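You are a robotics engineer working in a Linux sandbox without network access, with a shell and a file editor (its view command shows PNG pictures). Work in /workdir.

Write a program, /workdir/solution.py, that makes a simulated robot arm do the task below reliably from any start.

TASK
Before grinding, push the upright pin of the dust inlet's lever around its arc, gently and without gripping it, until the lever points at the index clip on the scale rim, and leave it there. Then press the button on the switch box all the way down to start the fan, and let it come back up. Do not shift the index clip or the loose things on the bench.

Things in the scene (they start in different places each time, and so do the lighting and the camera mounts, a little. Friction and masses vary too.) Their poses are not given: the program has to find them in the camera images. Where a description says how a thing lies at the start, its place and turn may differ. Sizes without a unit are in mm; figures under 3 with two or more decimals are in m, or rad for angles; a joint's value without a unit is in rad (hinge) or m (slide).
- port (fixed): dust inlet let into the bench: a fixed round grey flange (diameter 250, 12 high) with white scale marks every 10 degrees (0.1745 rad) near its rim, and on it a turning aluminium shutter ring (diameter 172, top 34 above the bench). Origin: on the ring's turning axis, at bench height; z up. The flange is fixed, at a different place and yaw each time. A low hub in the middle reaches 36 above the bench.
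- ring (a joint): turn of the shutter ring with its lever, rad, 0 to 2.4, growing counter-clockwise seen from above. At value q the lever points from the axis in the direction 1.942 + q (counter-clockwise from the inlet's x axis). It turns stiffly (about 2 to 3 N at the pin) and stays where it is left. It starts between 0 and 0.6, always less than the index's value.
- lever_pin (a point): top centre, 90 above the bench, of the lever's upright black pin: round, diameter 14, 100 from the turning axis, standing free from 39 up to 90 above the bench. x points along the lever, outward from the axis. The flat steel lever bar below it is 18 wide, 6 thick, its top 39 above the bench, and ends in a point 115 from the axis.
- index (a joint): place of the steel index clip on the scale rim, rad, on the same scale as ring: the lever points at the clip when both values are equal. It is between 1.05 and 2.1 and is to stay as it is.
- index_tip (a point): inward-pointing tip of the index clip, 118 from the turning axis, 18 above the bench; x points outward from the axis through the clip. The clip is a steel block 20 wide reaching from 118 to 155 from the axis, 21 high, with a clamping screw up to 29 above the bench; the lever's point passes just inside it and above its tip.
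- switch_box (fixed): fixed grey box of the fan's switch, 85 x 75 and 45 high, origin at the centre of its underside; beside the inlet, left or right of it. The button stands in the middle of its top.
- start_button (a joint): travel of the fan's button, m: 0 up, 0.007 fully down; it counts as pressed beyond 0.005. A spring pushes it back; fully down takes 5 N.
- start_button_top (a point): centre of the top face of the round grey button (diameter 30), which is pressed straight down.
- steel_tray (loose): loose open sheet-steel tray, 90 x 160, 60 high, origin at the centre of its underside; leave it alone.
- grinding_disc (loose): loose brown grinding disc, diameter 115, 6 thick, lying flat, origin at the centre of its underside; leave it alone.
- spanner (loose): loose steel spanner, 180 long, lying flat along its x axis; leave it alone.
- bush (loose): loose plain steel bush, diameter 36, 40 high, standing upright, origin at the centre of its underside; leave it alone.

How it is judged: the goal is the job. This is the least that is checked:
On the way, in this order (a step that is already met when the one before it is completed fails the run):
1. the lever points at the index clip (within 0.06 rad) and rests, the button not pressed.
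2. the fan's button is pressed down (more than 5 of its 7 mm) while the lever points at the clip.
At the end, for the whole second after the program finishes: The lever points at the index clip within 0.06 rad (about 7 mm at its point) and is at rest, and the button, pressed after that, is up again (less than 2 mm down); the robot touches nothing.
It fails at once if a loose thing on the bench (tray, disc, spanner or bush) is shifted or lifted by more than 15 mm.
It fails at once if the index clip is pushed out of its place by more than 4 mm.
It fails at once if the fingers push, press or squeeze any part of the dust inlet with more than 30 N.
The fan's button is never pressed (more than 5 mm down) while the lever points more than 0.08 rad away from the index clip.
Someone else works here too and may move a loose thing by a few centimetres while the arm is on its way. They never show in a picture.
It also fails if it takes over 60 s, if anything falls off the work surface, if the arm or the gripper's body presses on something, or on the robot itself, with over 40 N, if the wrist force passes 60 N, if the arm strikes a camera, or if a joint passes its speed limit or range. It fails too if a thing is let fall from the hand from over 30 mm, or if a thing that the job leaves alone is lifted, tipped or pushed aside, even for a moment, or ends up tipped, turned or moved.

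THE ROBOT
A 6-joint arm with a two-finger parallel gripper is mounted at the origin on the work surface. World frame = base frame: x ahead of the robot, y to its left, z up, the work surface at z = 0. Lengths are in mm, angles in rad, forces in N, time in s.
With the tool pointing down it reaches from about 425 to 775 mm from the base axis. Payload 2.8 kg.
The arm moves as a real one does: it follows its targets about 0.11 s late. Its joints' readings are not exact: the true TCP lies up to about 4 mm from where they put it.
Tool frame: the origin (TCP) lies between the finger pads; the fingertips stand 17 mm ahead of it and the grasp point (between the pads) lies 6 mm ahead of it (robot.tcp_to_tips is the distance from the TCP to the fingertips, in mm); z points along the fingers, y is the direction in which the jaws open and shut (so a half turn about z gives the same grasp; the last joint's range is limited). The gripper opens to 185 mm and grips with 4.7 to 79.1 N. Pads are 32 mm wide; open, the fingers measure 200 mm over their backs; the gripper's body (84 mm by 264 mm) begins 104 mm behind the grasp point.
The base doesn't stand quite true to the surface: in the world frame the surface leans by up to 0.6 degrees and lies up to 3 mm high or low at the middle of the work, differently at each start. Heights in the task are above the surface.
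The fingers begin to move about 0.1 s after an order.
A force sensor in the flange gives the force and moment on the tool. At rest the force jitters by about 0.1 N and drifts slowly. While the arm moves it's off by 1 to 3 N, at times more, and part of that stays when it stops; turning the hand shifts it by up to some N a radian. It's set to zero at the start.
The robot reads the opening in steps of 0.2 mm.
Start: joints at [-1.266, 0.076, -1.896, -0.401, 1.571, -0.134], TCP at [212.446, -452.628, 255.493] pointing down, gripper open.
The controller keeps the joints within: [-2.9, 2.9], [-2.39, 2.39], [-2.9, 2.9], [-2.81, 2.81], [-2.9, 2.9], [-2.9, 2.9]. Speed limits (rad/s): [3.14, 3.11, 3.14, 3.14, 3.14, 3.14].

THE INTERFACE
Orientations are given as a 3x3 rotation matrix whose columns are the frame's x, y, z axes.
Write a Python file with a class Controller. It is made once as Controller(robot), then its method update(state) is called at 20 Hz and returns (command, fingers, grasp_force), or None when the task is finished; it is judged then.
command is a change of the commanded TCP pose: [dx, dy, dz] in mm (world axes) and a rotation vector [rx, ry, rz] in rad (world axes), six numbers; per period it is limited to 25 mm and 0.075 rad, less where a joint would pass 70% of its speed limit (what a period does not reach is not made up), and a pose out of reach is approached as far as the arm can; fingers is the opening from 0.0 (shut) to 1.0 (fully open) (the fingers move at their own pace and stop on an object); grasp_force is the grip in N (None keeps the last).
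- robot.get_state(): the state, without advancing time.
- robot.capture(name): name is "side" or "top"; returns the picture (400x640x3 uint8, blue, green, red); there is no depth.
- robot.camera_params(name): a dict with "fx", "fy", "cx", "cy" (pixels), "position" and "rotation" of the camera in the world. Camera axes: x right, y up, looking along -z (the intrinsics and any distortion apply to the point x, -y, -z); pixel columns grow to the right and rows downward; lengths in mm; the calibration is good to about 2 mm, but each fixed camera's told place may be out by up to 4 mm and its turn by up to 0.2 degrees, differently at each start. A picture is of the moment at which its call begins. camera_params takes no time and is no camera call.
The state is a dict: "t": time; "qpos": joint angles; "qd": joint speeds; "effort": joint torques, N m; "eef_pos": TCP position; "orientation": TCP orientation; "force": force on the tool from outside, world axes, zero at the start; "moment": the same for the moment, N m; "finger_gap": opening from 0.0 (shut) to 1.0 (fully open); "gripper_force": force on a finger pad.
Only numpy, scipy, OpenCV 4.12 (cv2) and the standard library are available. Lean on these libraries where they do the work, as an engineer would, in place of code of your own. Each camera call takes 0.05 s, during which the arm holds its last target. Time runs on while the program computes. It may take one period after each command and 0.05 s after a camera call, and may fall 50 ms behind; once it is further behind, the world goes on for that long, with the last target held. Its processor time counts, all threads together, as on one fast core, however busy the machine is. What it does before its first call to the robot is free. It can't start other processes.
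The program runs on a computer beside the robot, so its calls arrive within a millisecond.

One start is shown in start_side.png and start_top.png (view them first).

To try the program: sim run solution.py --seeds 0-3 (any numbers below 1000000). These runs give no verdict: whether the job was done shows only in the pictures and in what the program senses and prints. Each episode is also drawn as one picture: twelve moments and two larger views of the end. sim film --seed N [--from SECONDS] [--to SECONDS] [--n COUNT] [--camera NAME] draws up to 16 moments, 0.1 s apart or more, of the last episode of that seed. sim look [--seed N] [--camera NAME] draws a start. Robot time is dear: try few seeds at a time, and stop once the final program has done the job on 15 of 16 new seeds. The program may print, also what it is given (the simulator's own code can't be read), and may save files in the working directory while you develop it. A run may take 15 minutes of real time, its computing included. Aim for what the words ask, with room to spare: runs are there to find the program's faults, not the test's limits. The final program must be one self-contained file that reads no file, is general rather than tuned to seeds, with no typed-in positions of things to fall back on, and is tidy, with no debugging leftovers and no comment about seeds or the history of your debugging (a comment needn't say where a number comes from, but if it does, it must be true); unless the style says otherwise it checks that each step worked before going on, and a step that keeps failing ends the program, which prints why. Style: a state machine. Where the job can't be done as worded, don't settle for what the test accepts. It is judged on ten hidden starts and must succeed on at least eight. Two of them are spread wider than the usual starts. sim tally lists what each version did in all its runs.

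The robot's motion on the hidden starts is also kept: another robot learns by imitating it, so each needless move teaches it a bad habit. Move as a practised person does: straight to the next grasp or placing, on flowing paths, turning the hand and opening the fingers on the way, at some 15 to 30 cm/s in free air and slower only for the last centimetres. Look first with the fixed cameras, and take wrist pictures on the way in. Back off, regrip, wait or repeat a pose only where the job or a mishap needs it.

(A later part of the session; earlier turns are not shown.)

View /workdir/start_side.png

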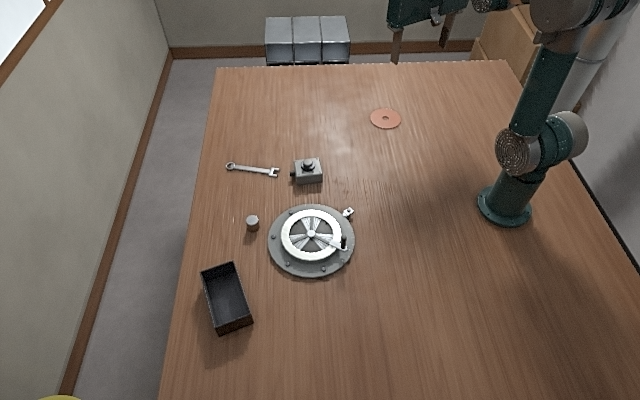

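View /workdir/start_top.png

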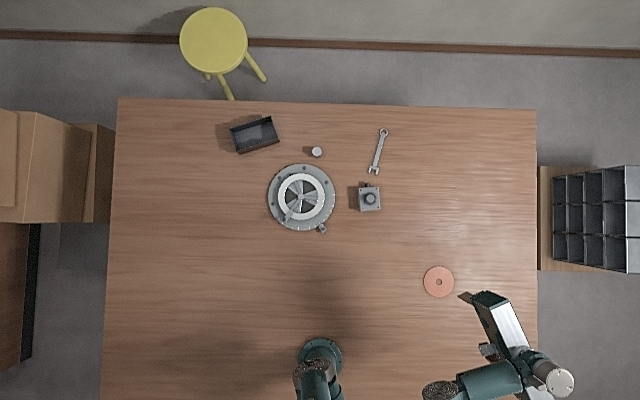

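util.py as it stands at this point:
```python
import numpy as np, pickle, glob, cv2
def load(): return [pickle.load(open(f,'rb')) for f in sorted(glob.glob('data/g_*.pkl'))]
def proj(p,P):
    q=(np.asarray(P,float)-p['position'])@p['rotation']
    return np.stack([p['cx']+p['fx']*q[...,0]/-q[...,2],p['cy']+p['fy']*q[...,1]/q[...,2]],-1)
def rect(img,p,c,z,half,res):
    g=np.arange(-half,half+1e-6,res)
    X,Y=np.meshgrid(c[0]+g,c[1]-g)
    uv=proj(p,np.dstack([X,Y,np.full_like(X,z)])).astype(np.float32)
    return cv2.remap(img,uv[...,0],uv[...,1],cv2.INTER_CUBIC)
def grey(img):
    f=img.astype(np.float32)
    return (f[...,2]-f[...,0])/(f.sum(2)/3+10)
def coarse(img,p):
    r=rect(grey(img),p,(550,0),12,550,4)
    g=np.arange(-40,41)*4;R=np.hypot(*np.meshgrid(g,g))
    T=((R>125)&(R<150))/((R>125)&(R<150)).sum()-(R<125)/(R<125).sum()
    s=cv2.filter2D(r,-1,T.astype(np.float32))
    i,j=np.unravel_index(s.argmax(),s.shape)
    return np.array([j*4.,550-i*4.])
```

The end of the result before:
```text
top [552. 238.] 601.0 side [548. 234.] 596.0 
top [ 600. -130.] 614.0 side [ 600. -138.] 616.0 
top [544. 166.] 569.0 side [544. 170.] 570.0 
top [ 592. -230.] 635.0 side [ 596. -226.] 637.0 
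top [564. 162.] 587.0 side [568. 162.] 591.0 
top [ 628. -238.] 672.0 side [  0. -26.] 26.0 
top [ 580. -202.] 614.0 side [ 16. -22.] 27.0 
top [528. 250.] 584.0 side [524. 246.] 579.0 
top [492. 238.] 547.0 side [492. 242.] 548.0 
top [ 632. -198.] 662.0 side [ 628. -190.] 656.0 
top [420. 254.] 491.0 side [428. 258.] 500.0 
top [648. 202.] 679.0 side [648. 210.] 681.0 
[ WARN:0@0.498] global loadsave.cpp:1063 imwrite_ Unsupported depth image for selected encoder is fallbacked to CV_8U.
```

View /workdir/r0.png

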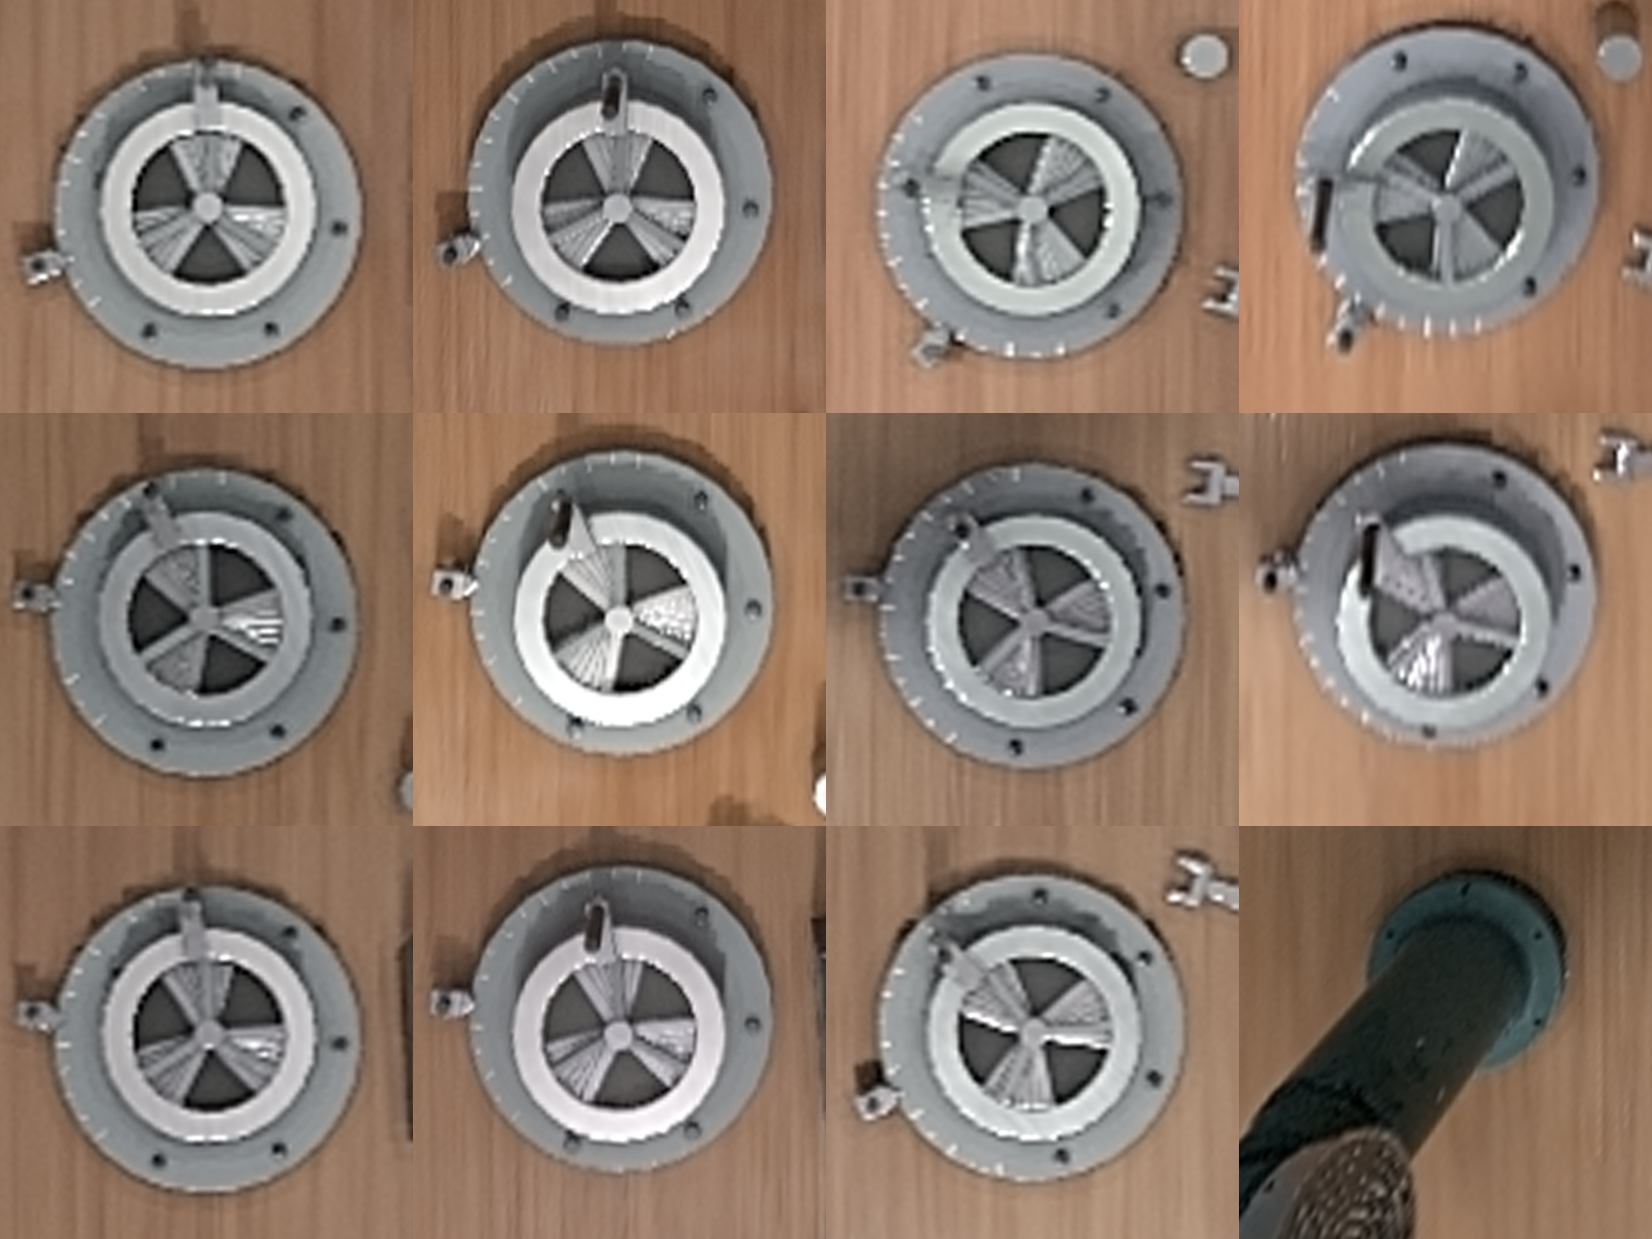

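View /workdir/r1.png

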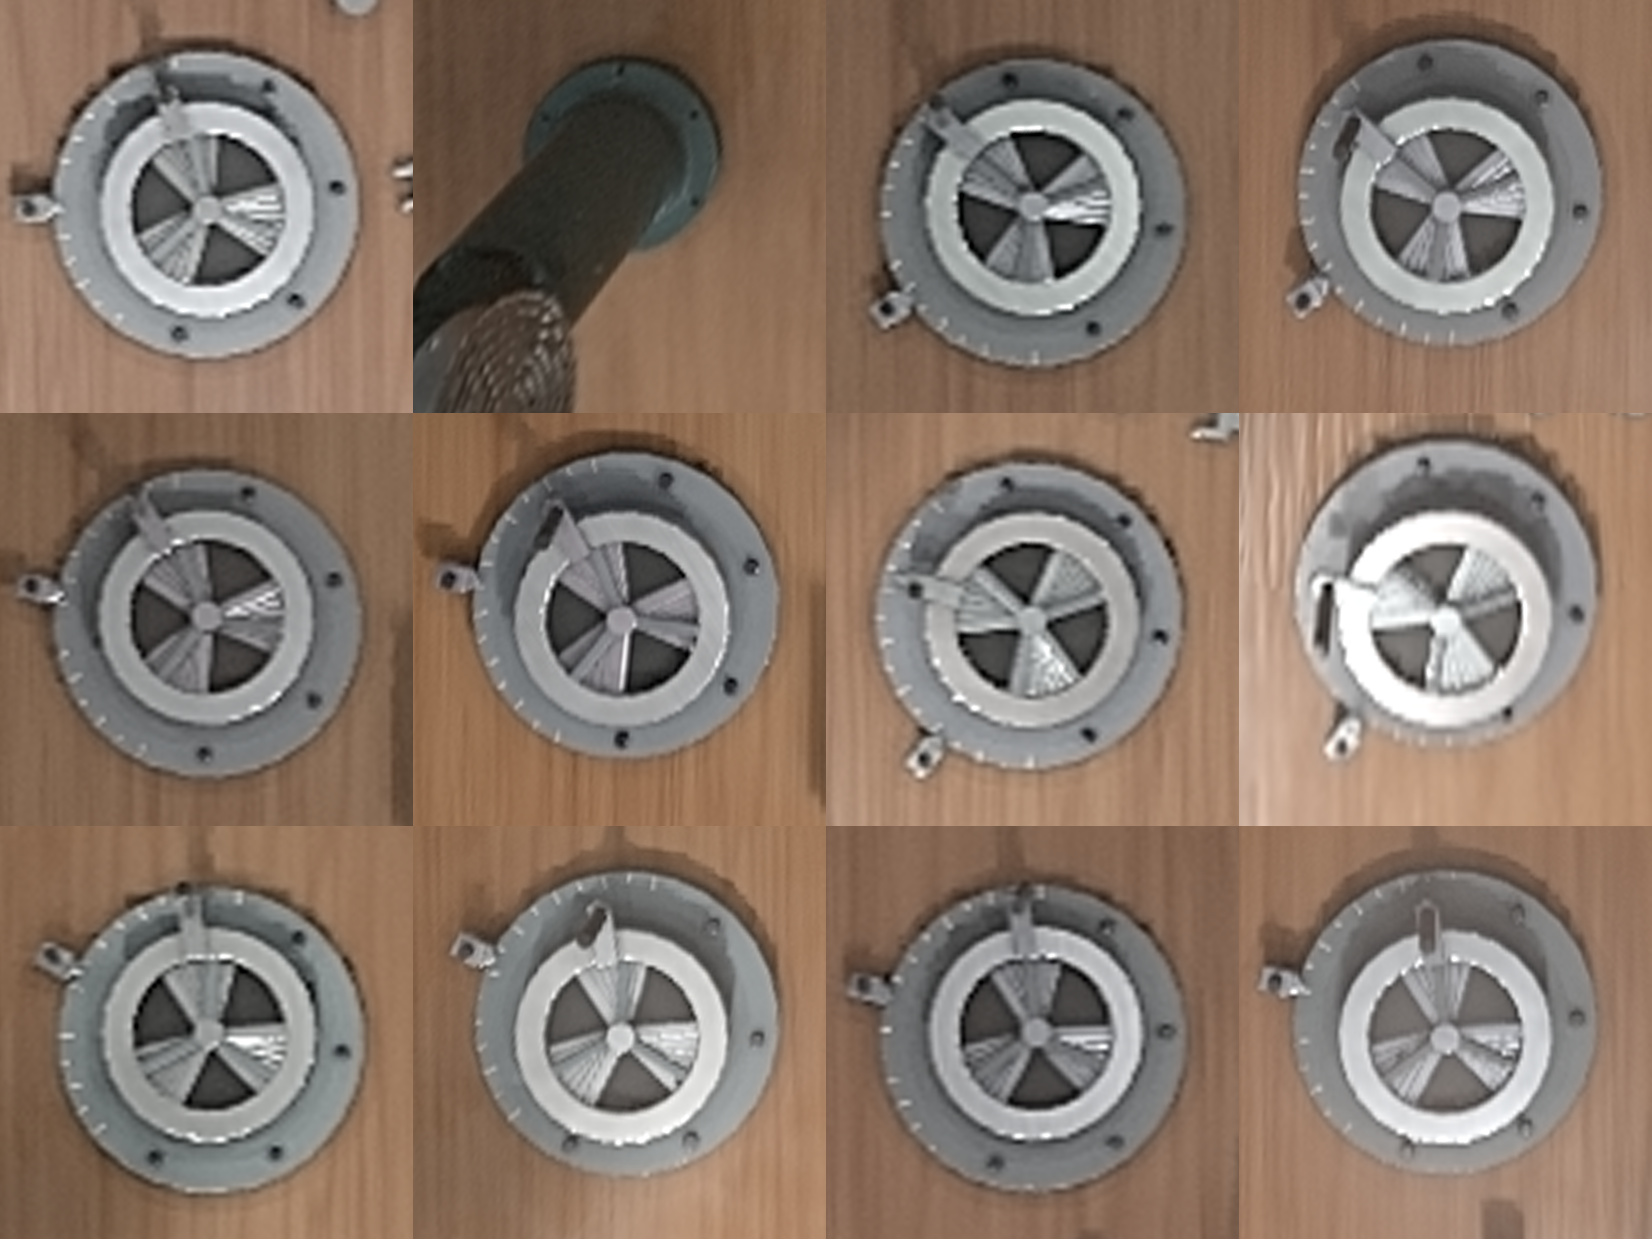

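```bash
cd /workdir; cat > t1.py <<'E'
from util import *
D=load()
B=[(351,191),(264,243),(348,186),(272,204),(365,183),(272,223),(248,240),(331,234),(356,209),(250,232),(348,239),(391,221)]
def back(p,uv,z):
    d=p['rotation']@np.array([(uv[0]-p['cx'])/p['fx'],-(uv[1]-p['cy'])/p['fy'],-1]);return p['position']+d*(z-p['position'][2])/d[2]
rows=[]
for d,b in zip(D,B):
    c=back(d['top_p'],b,45);print(c.round(),np.hypot(*c[:2]).round())
    rows.append(np.hstack([rect(np.mean(d[n],0).astype(np.float32),d[n+'_p'],c,45,75,.5) for n in('top','side')]))
cv2.imwrite('b.png',np.vstack([np.hstack(rows[i*3:i*3+3]) for i in range(4)]).clip(0,255).astype(np.uint8))
E
python3 t1.py
```

View /workdir/b.png

```text
[ 617. -119.   45.] 628.0
[433. 209.  45.] 481.0
[ 639. -109.   45.] 649.0
[561. 167.  45.] 586.0
[ 654. -152.   45.] 671.0
[477. 191.  45.] 514.0
[430. 268.  45.] 507.0
[460. -56.  45.] 463.0
[ 557. -140.   45.] 574.0
[481. 254.  45.] 544.0
[441. -86.  45.] 449.0
[ 490. -273.   45.] 561.0
```

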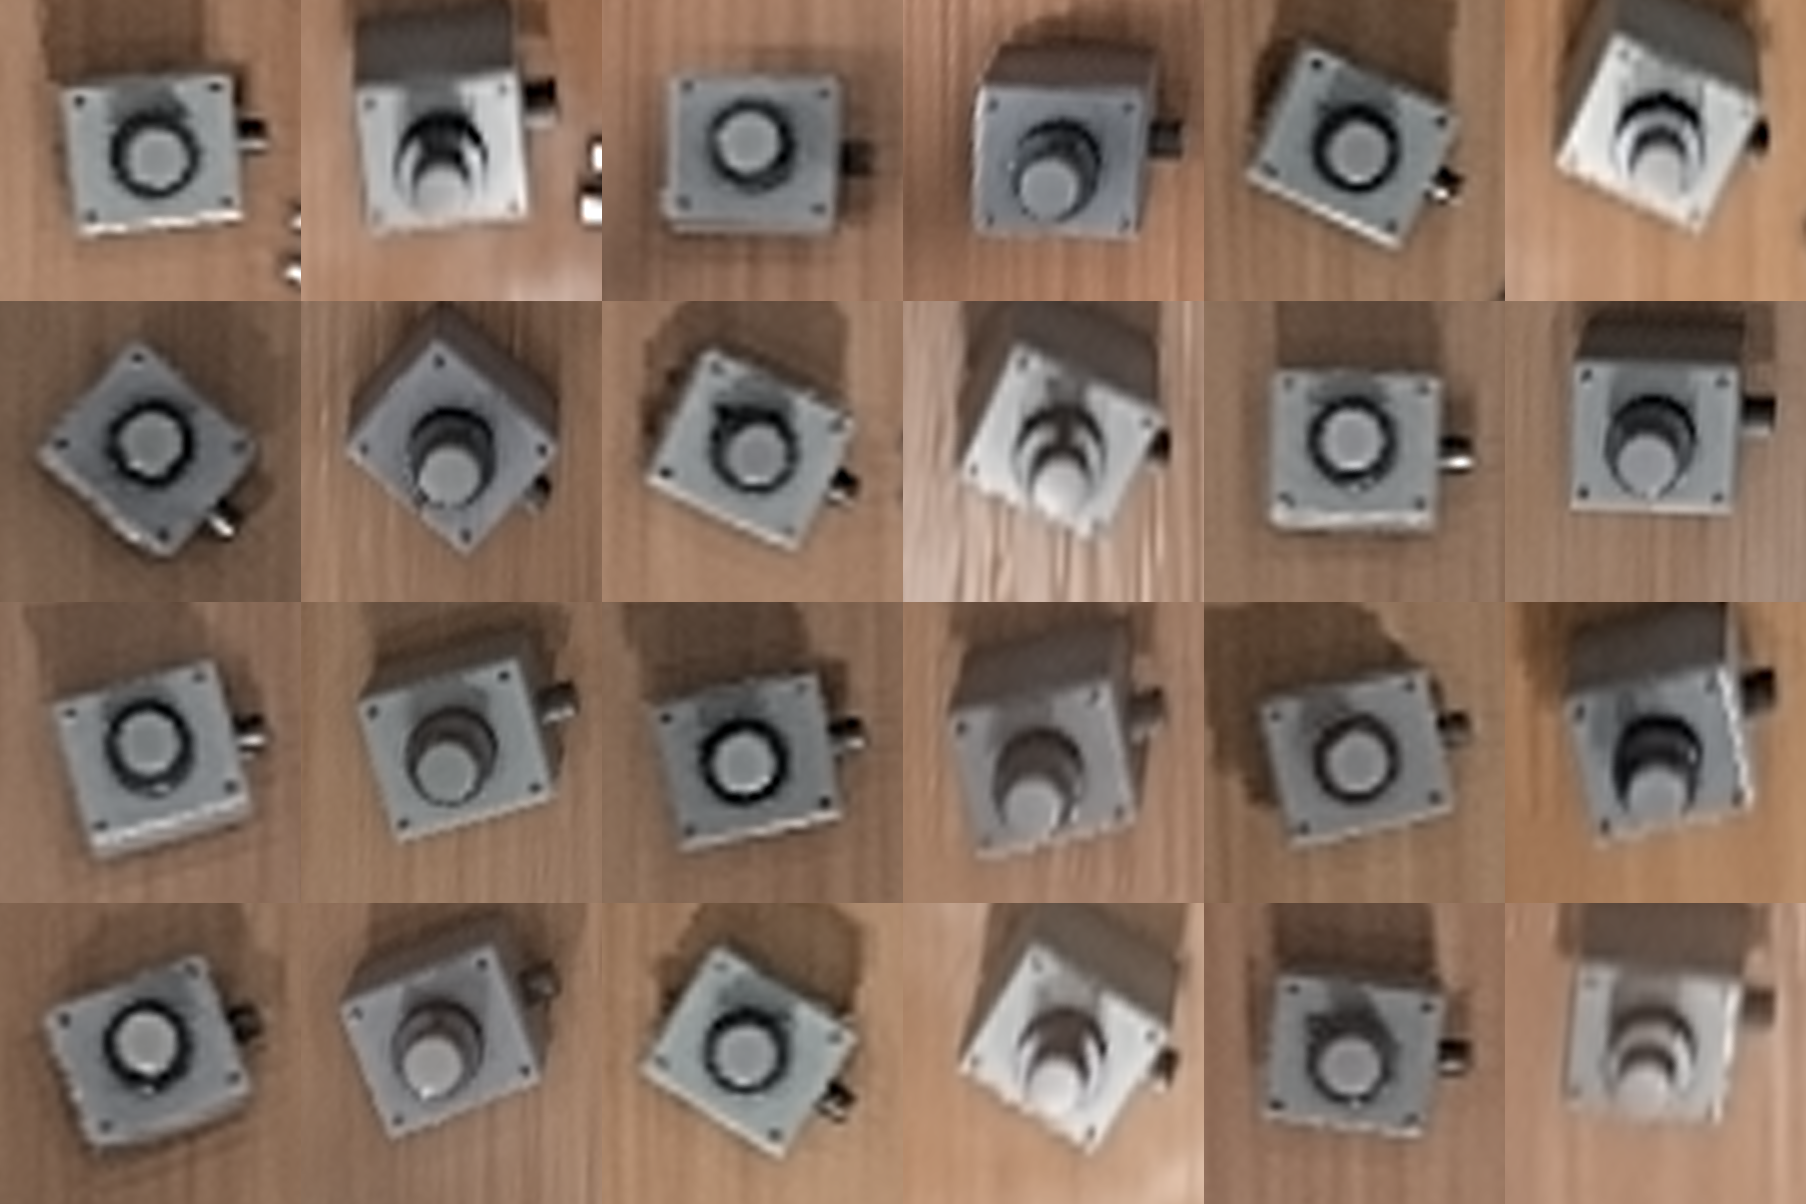

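```bash
cd /workdir; cat > t2.py <<'E'
from util import *
from scipy.ndimage import map_coordinates, gaussian_filter1d
from scipy.optimize import least_squares
D=load()
def samp(im,p,P):
    uv=proj(p,P);return map_coordinates(im,[uv[...,1],uv[...,0]],order=1,mode='nearest')
def pol(c,r,a,z):
    r,a=np.broadcast_arrays(r,a);return np.stack([c[0]+r*np.cos(a),c[1]+r*np.sin(a),np.zeros_like(r)+z],-1)
A=np.radians(np.arange(0,360,3.))
def circ(im,p,c,R,z,sg,w=9):
    r=R+np.arange(-w,w+.1,.5)
    g=sg*gaussian_filter1d(samp(im,p,pol(c,r[None],A[:,None],z)),2,axis=1,order=1)
    e=pol(c,r[g.argmax(1)],A,z)[:,:2];wt=np.minimum(g.max(1)/np.percentile(g.max(1),65),1).clip(0)**2
    f=least_squares(lambda x:wt*(np.hypot(*(e-x[:2]).T)-x[2]),[*c,R],loss='cauchy',f_scale=1)
    return f.x
out=[];out2=[]
for d in D:
    c0=coarse(d['top'][0],d['top_p'])
    for n in('top','side'):
        im=d[n][0];p=d[n+'_p'];L=cv2.cvtColor(im,cv2.COLOR_BGR2GRAY).astype(np.float32);W=grey(im)
        f=circ(W,p,c0,125,12,1,16);f=circ(W,p,f[:2],125,12,1)
        o=circ(np.log(L+20),p,f[:2],86,34,-1);i=circ(np.log(L+20),p,f[:2],61,34,1)
        print(n,f.round(1),(o-[*f[:2],0]).round(1),(i-[*f[:2],0]).round(1))
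        out.append(samp(L,p,pol(i[:2],np.arange(10,62,1.)[:,None],np.radians(np.arange(0,360,.5))[None],32)))
        out2.append(samp(L,p,pol(i[:2],np.arange(92,160,1.)[:,None],np.radians(np.arange(0,360,.5))[None],15)))
cv2.imwrite('p.png',np.hstack([np.vstack([np.pad(o,((0,16),(0,10))) for o in out]),np.vstack(out2)]).astype(np.uint8))
E
python3 t2.py
```

View /workdir/p.png

```text
top [552.8 237.1 126. ] [ 0.1  0.  85.9] [ 0.2  0.1 61.1]
side [546.7 235.  125.3] [-0.1 -0.7 85.7] [ 0.3 -0.  60.9]
top [ 598.8 -131.6  124.7] [ 1.3 -0.3 84.8] [ 0.2  0.2 60.6]
side [ 601.1 -136.3  125.5] [-0.2 -0.5 86.2] [-0.  -0.7 60.2]
top [542.3 166.9 125.8] [ 0.3 -0.4 85.7] [-0.2 -0.2 60.7]
side [544.4 171.5 124.9] [ 0.1 -0.5 85.3] [-0.3 -0.2 60.4]
top [ 592.6 -230.9  124.6] [ 0.3 -0.4 85.4] [ 0.  -0.4 60.7]
side [ 595.  -227.3  124.7] [ 0.2  0.3 85.1] [-0.4 -0.6 60.1]
top [565.  160.1 125.3] [ 0.3  0.2 85.3] [ 0.2  0.4 60.6]
side [567.3 161.7 125.1] [ 0.6 -0.6 85.6] [ 0.5 -0.3 61.2]
top [ 628.5 -237.5  125.4] [ 0.4 -0.4 85.7] [ 0.  -0.4 60.6]
side [ 627.8 -233.8  125.5] [-0.7  1.1 86. ] [-0.4 -1.  60.1]
top [ 580.2 -203.1  125.3] [-0.2 -0.5 85.4] [-0.1 -1.3 60.9]
side [ 582.8 -200.2  125.4] [ 0.9 -0.5 86.3] [-0. -1. 60.]
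top [527.9 249.6 125.3] [ 0.2  0.4 85.8] [ 0.3  0.6 60.6]
side [525.1 247.4 125.2] [ 0.3  0.  85.8] [ 0.2 -0.3 61.2]
top [491.3 240.1 125.6] [ 0.1 -0.  85.5] [ 0.4  0.5 61.3]
side [493.6 242.9 125.6] [ 0.4 -0.1 85.9] [ 0.8 -0.  61. ]
top [ 630.8 -197.9  125.2] [ 0.5 -0.2 85.8] [ 0.3  0.3 60.7]
side [ 628.9 -188.4  124.4] [-0.8 -0.7 85.9] [-0.3 -1.  60.2]
top [422.  252.7 124.9] [ 0.   0.  85.3] [-0.3 -0.  60.8]
side [429.5 255.4 124.8] [-0.  -0.2 85.3] [-0.1 -0.4 61.2]
top [649.9 201.7 125. ] [ 0.5  0.3 85.3] [ 0.5 -0.1 61.3]
side [647.5 207.3 124.5] [ 0.4 -0.6 85.3] [ 0.3 -0.7 61.6]
```

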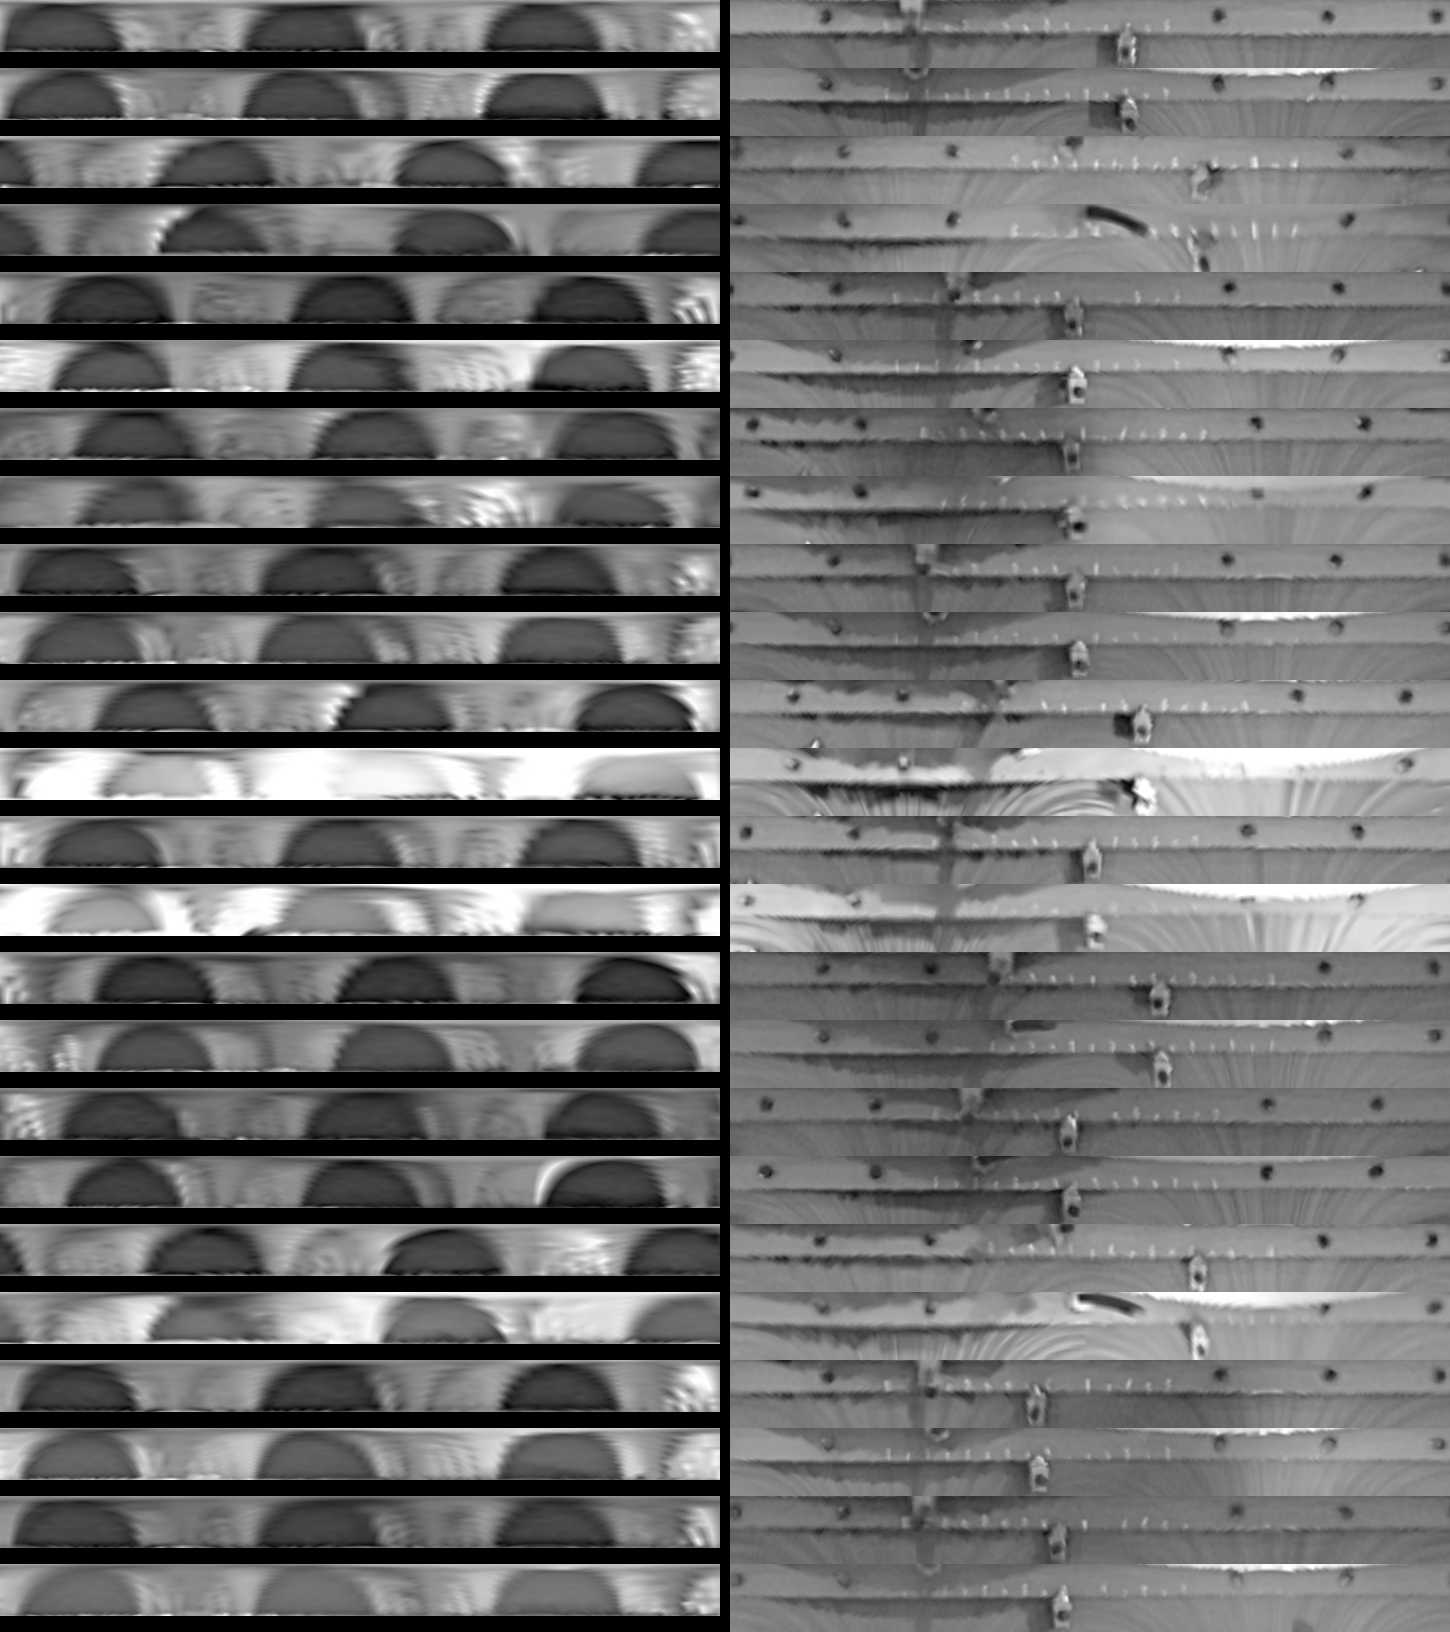

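```bash
cd /workdir; cat > solution.py <<'E'
"""Push the dust inlet's lever round to the index clip, then press the fan's button.

Units are mm, rad, N and s. A pose is (x, y, height of the fingertips, yaw); the tool
points down and yaw is the direction in which the jaws open. The fingers stay shut:
the flat back of one pushes the pin, and their tips press the button.
"""
import cv2
import numpy as np
from scipy.ndimage import gaussian_filter1d, map_coordinates
from scipy.optimize import least_squares
from scipy.spatial.transform import Rotation
from scipy.special import expit

# Dust inlet.
FLANGE_R, FLANGE_Z = 125.0, 12.0
RING_R, RING_INNER_R, RING_Z = 86.0, 61.0, 34.0
BOLT_R, BOLT_Z = 105.0, 15.0
BOLT_ANGLES = np.radians([-82.0, -27.3, 27.3, 82.0])
VANE_Z, VANE_HALF_ANGLE, SPOKE_HALF_WIDTH = 32.0, np.radians(29.0), 5.0
SCALE_ZERO = 1.942
LEVER_START, INDEX_RANGE = (0.0, 0.6), (1.05, 2.1)
PIN_ARM, PIN_R = 100.0, 7.0
CLIP_HALF_WIDTH, CLIP_Z = 10.0, 16.0

# Switch box.
BUTTON_R, COLLAR_R, BUTTON_Z = 15.0, 22.0, 62.0

# Motion.
PERIOD = 0.05
FINGER_THICKNESS = 7.5
PUSH_Z, CROSS_Z = 58.0, 140.0
STANDOFF = 0.22
MIN_REACH = 440.0
FREE_SPEED, NEAR_SPEED, PUSH_SPEED, TOUCH_SPEED, PRESS_SPEED = 280.0, 120.0, 90.0, 35.0, 15.0
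ACCEL, TURN_RATE = 600.0, 1.1


class Failure(Exception):
    """A step did not work, and the job cannot go on."""


# ---------------------------------------------------------------- perception

def wrap(angle, period=2 * np.pi):
    return (angle + period / 2) % period - period / 2


def around(centre, radius, angle, z):
    """Points at height z in polar coordinates about centre; arguments broadcast."""
    return np.stack(np.broadcast_arrays(centre[0] + radius * np.cos(angle),
                                        centre[1] + radius * np.sin(angle), z), axis=-1)


class View:
    """One camera picture, looked up by world points."""

    def __init__(self, picture, camera):
        self.camera = camera
        colour = picture.astype(np.float32)
        self.light = cv2.cvtColor(colour, cv2.COLOR_BGR2GRAY)
        self.log_light = np.log(self.light + 20)
        # High on the wooden bench, even in shadow; near zero on grey things.
        self.wood = (colour[..., 2] - colour[..., 0]) / (self.light + 10)

    def sample(self, channel, points):
        cam = self.camera
        local = (points - cam["position"]) @ cam["rotation"]
        col = cam["cx"] - cam["fx"] * local[..., 0] / local[..., 2]
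        row = cam["cy"] + cam["fy"] * local[..., 1] / local[..., 2]
        return map_coordinates(channel, [row, col], order=1, mode="nearest")


def plane(xs, ys, z):
    return np.stack(np.broadcast_arrays(xs[:, None], ys[None, :], z), axis=-1)


def bench_grid(z, step):
    """The part of the bench ahead of the robot, with a border for the templates."""
    return plane(np.arange(180, 960, step), np.arange(-640, 640, step), z)


def radii(reach, step):
    ticks = np.arange(-(reach // step), reach // step + 1) * step
    return np.hypot(ticks[:, None], ticks[None, :])


def band_mean(image, step, inner, outer):
    """Mean of a plane image over the ring between two radii about each of its points."""
    r = radii(outer, step)
    mask = ((r >= inner) & (r <= outer)).astype(np.float32)
    return cv2.filter2D(image, -1, mask / mask.sum())


def peak(grid, score):
    best = np.unravel_index(score.argmax(), score.shape)
    return grid[best], score[best]


def fit_circle(view, channel, centre, radius, z, search):
    """Centre and radius of the circular edge at which channel rises outward."""
    angles = np.radians(np.arange(0, 360, 4))
    r = radius + np.arange(-search, search + 0.1, 0.5)
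    rays = view.sample(channel, around(centre, r, angles[:, None], z))
    slope = gaussian_filter1d(rays, 2, axis=1, order=1)
    edge = around(centre, r[slope.argmax(1)], angles, z)[:, :2]
    strength = slope.max(1)
    weight = np.clip(strength / max(np.percentile(strength, 65), 1e-6), 0, 1) ** 2
    fit = least_squares(lambda p: weight * (np.hypot(*(edge - p[:2]).T) - p[2]),
                        [*centre, radius], loss="cauchy")
    return fit.x[:2], fit.x[2]


def find_inlet(top):
    """Rough centre of the flange: a grey disc with wood all round it."""
    step = 4
    grid = bench_grid(FLANGE_Z, step)
    wood = top.sample(top.wood, grid)
    score = band_mean(wood, step, FLANGE_R, FLANGE_R + 25) - band_mean(wood, step, 0, FLANGE_R)
    return peak(grid, score)[0][:2]


def inlet_axis(view, guess):
    """The turning axis as this camera sees it, so that its own offset cancels in angles."""
    rim, _ = fit_circle(view, view.wood, guess, FLANGE_R, FLANGE_Z, 16)
    outer, outer_r = fit_circle(view, -view.log_light, rim, RING_R, RING_Z, 8)
    inner, inner_r = fit_circle(view, view.log_light, rim, RING_INNER_R, RING_Z, 8)
    if min(abs(outer_r - RING_R), abs(inner_r - RING_INNER_R)) > 2.5:
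        raise Failure("the inlet's shutter ring is not to be seen")
    return np.median([rim, outer, inner], axis=0)


def inlet_yaw(view, axis):
    """Direction of the inlet's x axis, from the four dark bolts opposite the scale."""
    angles = np.radians(np.arange(0, 360, 0.5))
    ring = view.sample(view.log_light, around(axis, BOLT_R + np.c_[-3:4], angles, BOLT_Z)).mean(0)
    dark = np.clip(gaussian_filter1d(ring, 4, order=2, mode="wrap"), 0, None)
    bolts = np.interp(angles[:, None] + BOLT_ANGLES, angles, dark, period=2 * np.pi)
    return wrap(angles[np.sqrt(bolts).sum(1).argmax()])


def clip_angle(view, axis, yaw):
    """Direction of the index clip, a grey block outside the flange, and its contrast."""
    angles = yaw + SCALE_ZERO + np.arange(INDEX_RANGE[0] - 0.15, INDEX_RANGE[1] + 0.15, 0.003)
    r = np.arange(133.0, 153.0, 3.0)[:, None, None]
    across = np.arange(-19.0, 20.0, 2.0)
    wood = view.sample(view.wood, around(axis, r, angles[:, None] + across / r, CLIP_Z)).mean(0)
    template = expit((np.abs(across) - CLIP_HALF_WIDTH) / 2)
    template -= template.mean()
    return peak(angles, wood @ template / (template @ template))


def lever_angle(view, axis, yaw, low, high):
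    """Direction of the lever between low and high, and the quality of the match (0 to 1).

    The lever lies along the middle of one of the shutter's three light vanes. The
    windows between them are dark, except where the flange's three spokes cross them.
    """
    r = np.arange(30.0, 56.0, 3.0)[:, None]
    phi = np.radians(np.arange(0, 360, 1.5))
    third = 2 * np.pi / 3
    seen = view.sample(view.light, around(axis, r, phi, VANE_Z))
    seen = np.clip(seen, *np.percentile(seen, [15, 70]))
    seen -= gaussian_filter1d(seen.mean(0), 30, mode="wrap")
    angles = np.arange(low, high, 0.004)
    vanes = expit(r * (VANE_HALF_ANGLE - np.abs(wrap(phi - angles[:, None, None], third))))
    spokes = expit(SPOKE_HALF_WIDTH - r * np.abs(wrap(phi - yaw, third)))
    model = np.maximum(vanes, spokes).reshape(len(angles), -1)
    match = cv2.matchTemplate(model.astype(np.float32), seen.reshape(1, -1), cv2.TM_CCOEFF_NORMED)
    return peak(angles, match[:, 0])


def find_button(top, inlet):
    """Centre of the button: a light disc in a dark collar, on a grey box amid wood."""
    step = 3
    grid = bench_grid(50.0, step)
    wood = top.sample(top.wood, grid)
    box = band_mean(wood, step, 62, 75) - band_mean(wood, step, 0, 36)
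    light = top.sample(top.log_light, grid)
    collar = (np.minimum(band_mean(light, step, 0, 11), band_mean(light, step, 26, 35))
              - band_mean(light, step, BUTTON_R + 1, COLLAR_R))
    beside = np.linalg.norm(grid[..., :2] - inlet, axis=-1) > FLANGE_R + 35
    guess, score = peak(grid, np.clip(box, 0, None) * np.clip(collar, 0, None) * beside)
    centre, radius = fit_circle(top, -top.log_light, guess[:2], BUTTON_R, BUTTON_Z, 6)
    if score < 0.03 or abs(radius - BUTTON_R) > 3:
        raise Failure("the fan's button is not to be seen")
    return centre


class Scene:
    """What the two fixed cameras tell of the inlet and the button before the arm moves."""

    def __init__(self, views):
        top = views["top"]
        self.axes = {"top": inlet_axis(top, find_inlet(top))}
        self.axes["side"] = inlet_axis(views["side"], self.axes["top"])
        # An error in the bench's height shifts the slanting side view mainly along y.
        shift = (self.axes["side"] - self.axes["top"]) * [0.5, 0.3]
        self.axis = self.axes["top"] + shift
        self.button = find_button(top, self.axes["top"]) + shift
        self.yaw = inlet_yaw(top, self.axes["top"])
        self.clip, contrast = clip_angle(top, self.axes["top"], self.yaw)
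        if contrast < 0.15:
            raise Failure("the index clip is not to be seen")
        zero = self.yaw + SCALE_ZERO
        self.lever, match = lever_angle(top, self.axes["top"], self.yaw,
                                        zero + LEVER_START[0] - 0.15, zero + LEVER_START[1] + 0.15)
        if match < 0.6:
            raise Failure("the lever is not to be seen")


# -------------------------------------------------------------------- motion

def rounded(corners, blends):
    """Dense points along a polyline whose corners are cut by parabolas.

    Each row is (x, y, z, speed limit); blends gives for each inner corner the shares
    of the legs before and after it that the curve takes up.
    """
    corners = np.asarray(corners, float)
    t = np.linspace(0, 1, 60)[:, None]
    points = [corners[:1]]
    for a, b, c, (before, after) in zip(corners, corners[1:], corners[2:], blends):
        points.append(b + (1 - t) ** 2 * before * (a - b) + t ** 2 * after * (c - b))
    return np.vstack(points + [corners[-1:]])


def lengths(points):
    return np.r_[0, np.cumsum(np.linalg.norm(np.diff(points[:, :3], axis=0), axis=1))]


def crossing(start, end):
    """Midway control point of a move, as far outward as keeps the curve within reach."""
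    middle = (start + end) / 2
    outward = np.r_[middle[:2] / np.hypot(*middle[:2]), 0]
    least = min(MIN_REACH, np.hypot(*start[:2]) - 1, np.hypot(*end[:2]) - 1)
    t = np.linspace(0, 1, 30)[:, None]
    while np.hypot(*(start + t * (end - start) + 2 * t * (1 - t) * (middle - (start + end) / 2))[:, :2].T).min() < least:
        middle = middle + 5 * outward
    return middle


class Path:
    """Runs along rows of (x, y, z, yaw, speed limit), braking for bends and for `stop`."""

    def __init__(self, rows):
        along = lengths(rows)
        self.s, ds = np.linspace(0, along[-1], int(along[-1]) + 3, retstep=True)
        table = np.column_stack([np.interp(self.s, along, column) for column in rows.T])
        self.poses = table[:, :4]
        bend = np.linalg.norm(gaussian_filter1d(np.gradient(np.gradient(
            table[:, :3], ds, axis=0), ds, axis=0), 4, axis=0), axis=1)
        turn = np.abs(np.gradient(table[:, 3], ds))
        limit = np.min([table[:, 4], np.sqrt(ACCEL / (bend + 1e-9)), TURN_RATE / (turn + 1e-9)], axis=0)
        braking = np.minimum.accumulate((limit ** 2 + 2 * ACCEL * self.s)[::-1])[::-1]
        self.limit = np.sqrt(braking - 2 * ACCEL * self.s)
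        self.at, self.speed, self.stop = 0.0, 0.0, along[-1]

    @property
    def left(self):
        return self.stop - self.at

    def advance(self, duration):
        for _ in range(10):
            dt = duration / 10
            self.speed = min(self.speed + ACCEL * dt, np.interp(self.at, self.s, self.limit),
                             np.sqrt(ACCEL * max(self.left, 0)))
            self.at += min(self.speed * dt, max(self.left, 0))
        return np.array([np.interp(self.at, self.s, column) for column in self.poses.T])
E
cat > t3.py <<'E'
from util import load
from solution import *
import time
for d in load():
    t=time.process_time()
    V={n:View(d[n][0],d[n+'_p']) for n in('top','side')}
    s=Scene(V);t=time.process_time()-t
    z=s.yaw+SCALE_ZERO
    f=lambda x:np.round(x,3)
    print('%.2f'%t,s.axis.round(),s.button.round(),'yaw %.3f %.3f'%(s.yaw,inlet_yaw(V['side'],s.axes['side'])),'q %.2f %.2f'%(s.lever-z,s.clip-z),
      'clip',*[f(clip_angle(V[n],s.axes[n],s.yaw)) for n in V],'lever',*[f(lever_angle(V[n],s.axes[n],s.yaw,z-.2,z+.8)) for n in V])
E
python3 t3.py
```

```text
Traceback (most recent call last):
  File "/workdir/t3.py", line 7, in <module>
    s=Scene(V);t=time.process_time()-t
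  File "/workdir/solution.py", line 205, in __init__
    self.lever, match = lever_angle(top, self.axes["top"], self.yaw,
                        ~~~~~~~~~~~^^^^^^^^^^^^^^^^^^^^^^^^^^^^^^^^^
  File "/workdir/solution.py", line 168, in lever_angle
    match = cv2.matchTemplate(model.astype(np.float32), seen.reshape(1, -1), cv2.TM_CCOEFF_NORMED)
cv2.error: OpenCV(4.12.0) /io/opencv/modules/imgproc/src/templmatch.cpp:1168: error: (-215:Assertion failed) (depth == CV_8U || depth == CV_32F) && type == _templ.type() && _img.dims() <= 2 in function 'matchTemplate'
```

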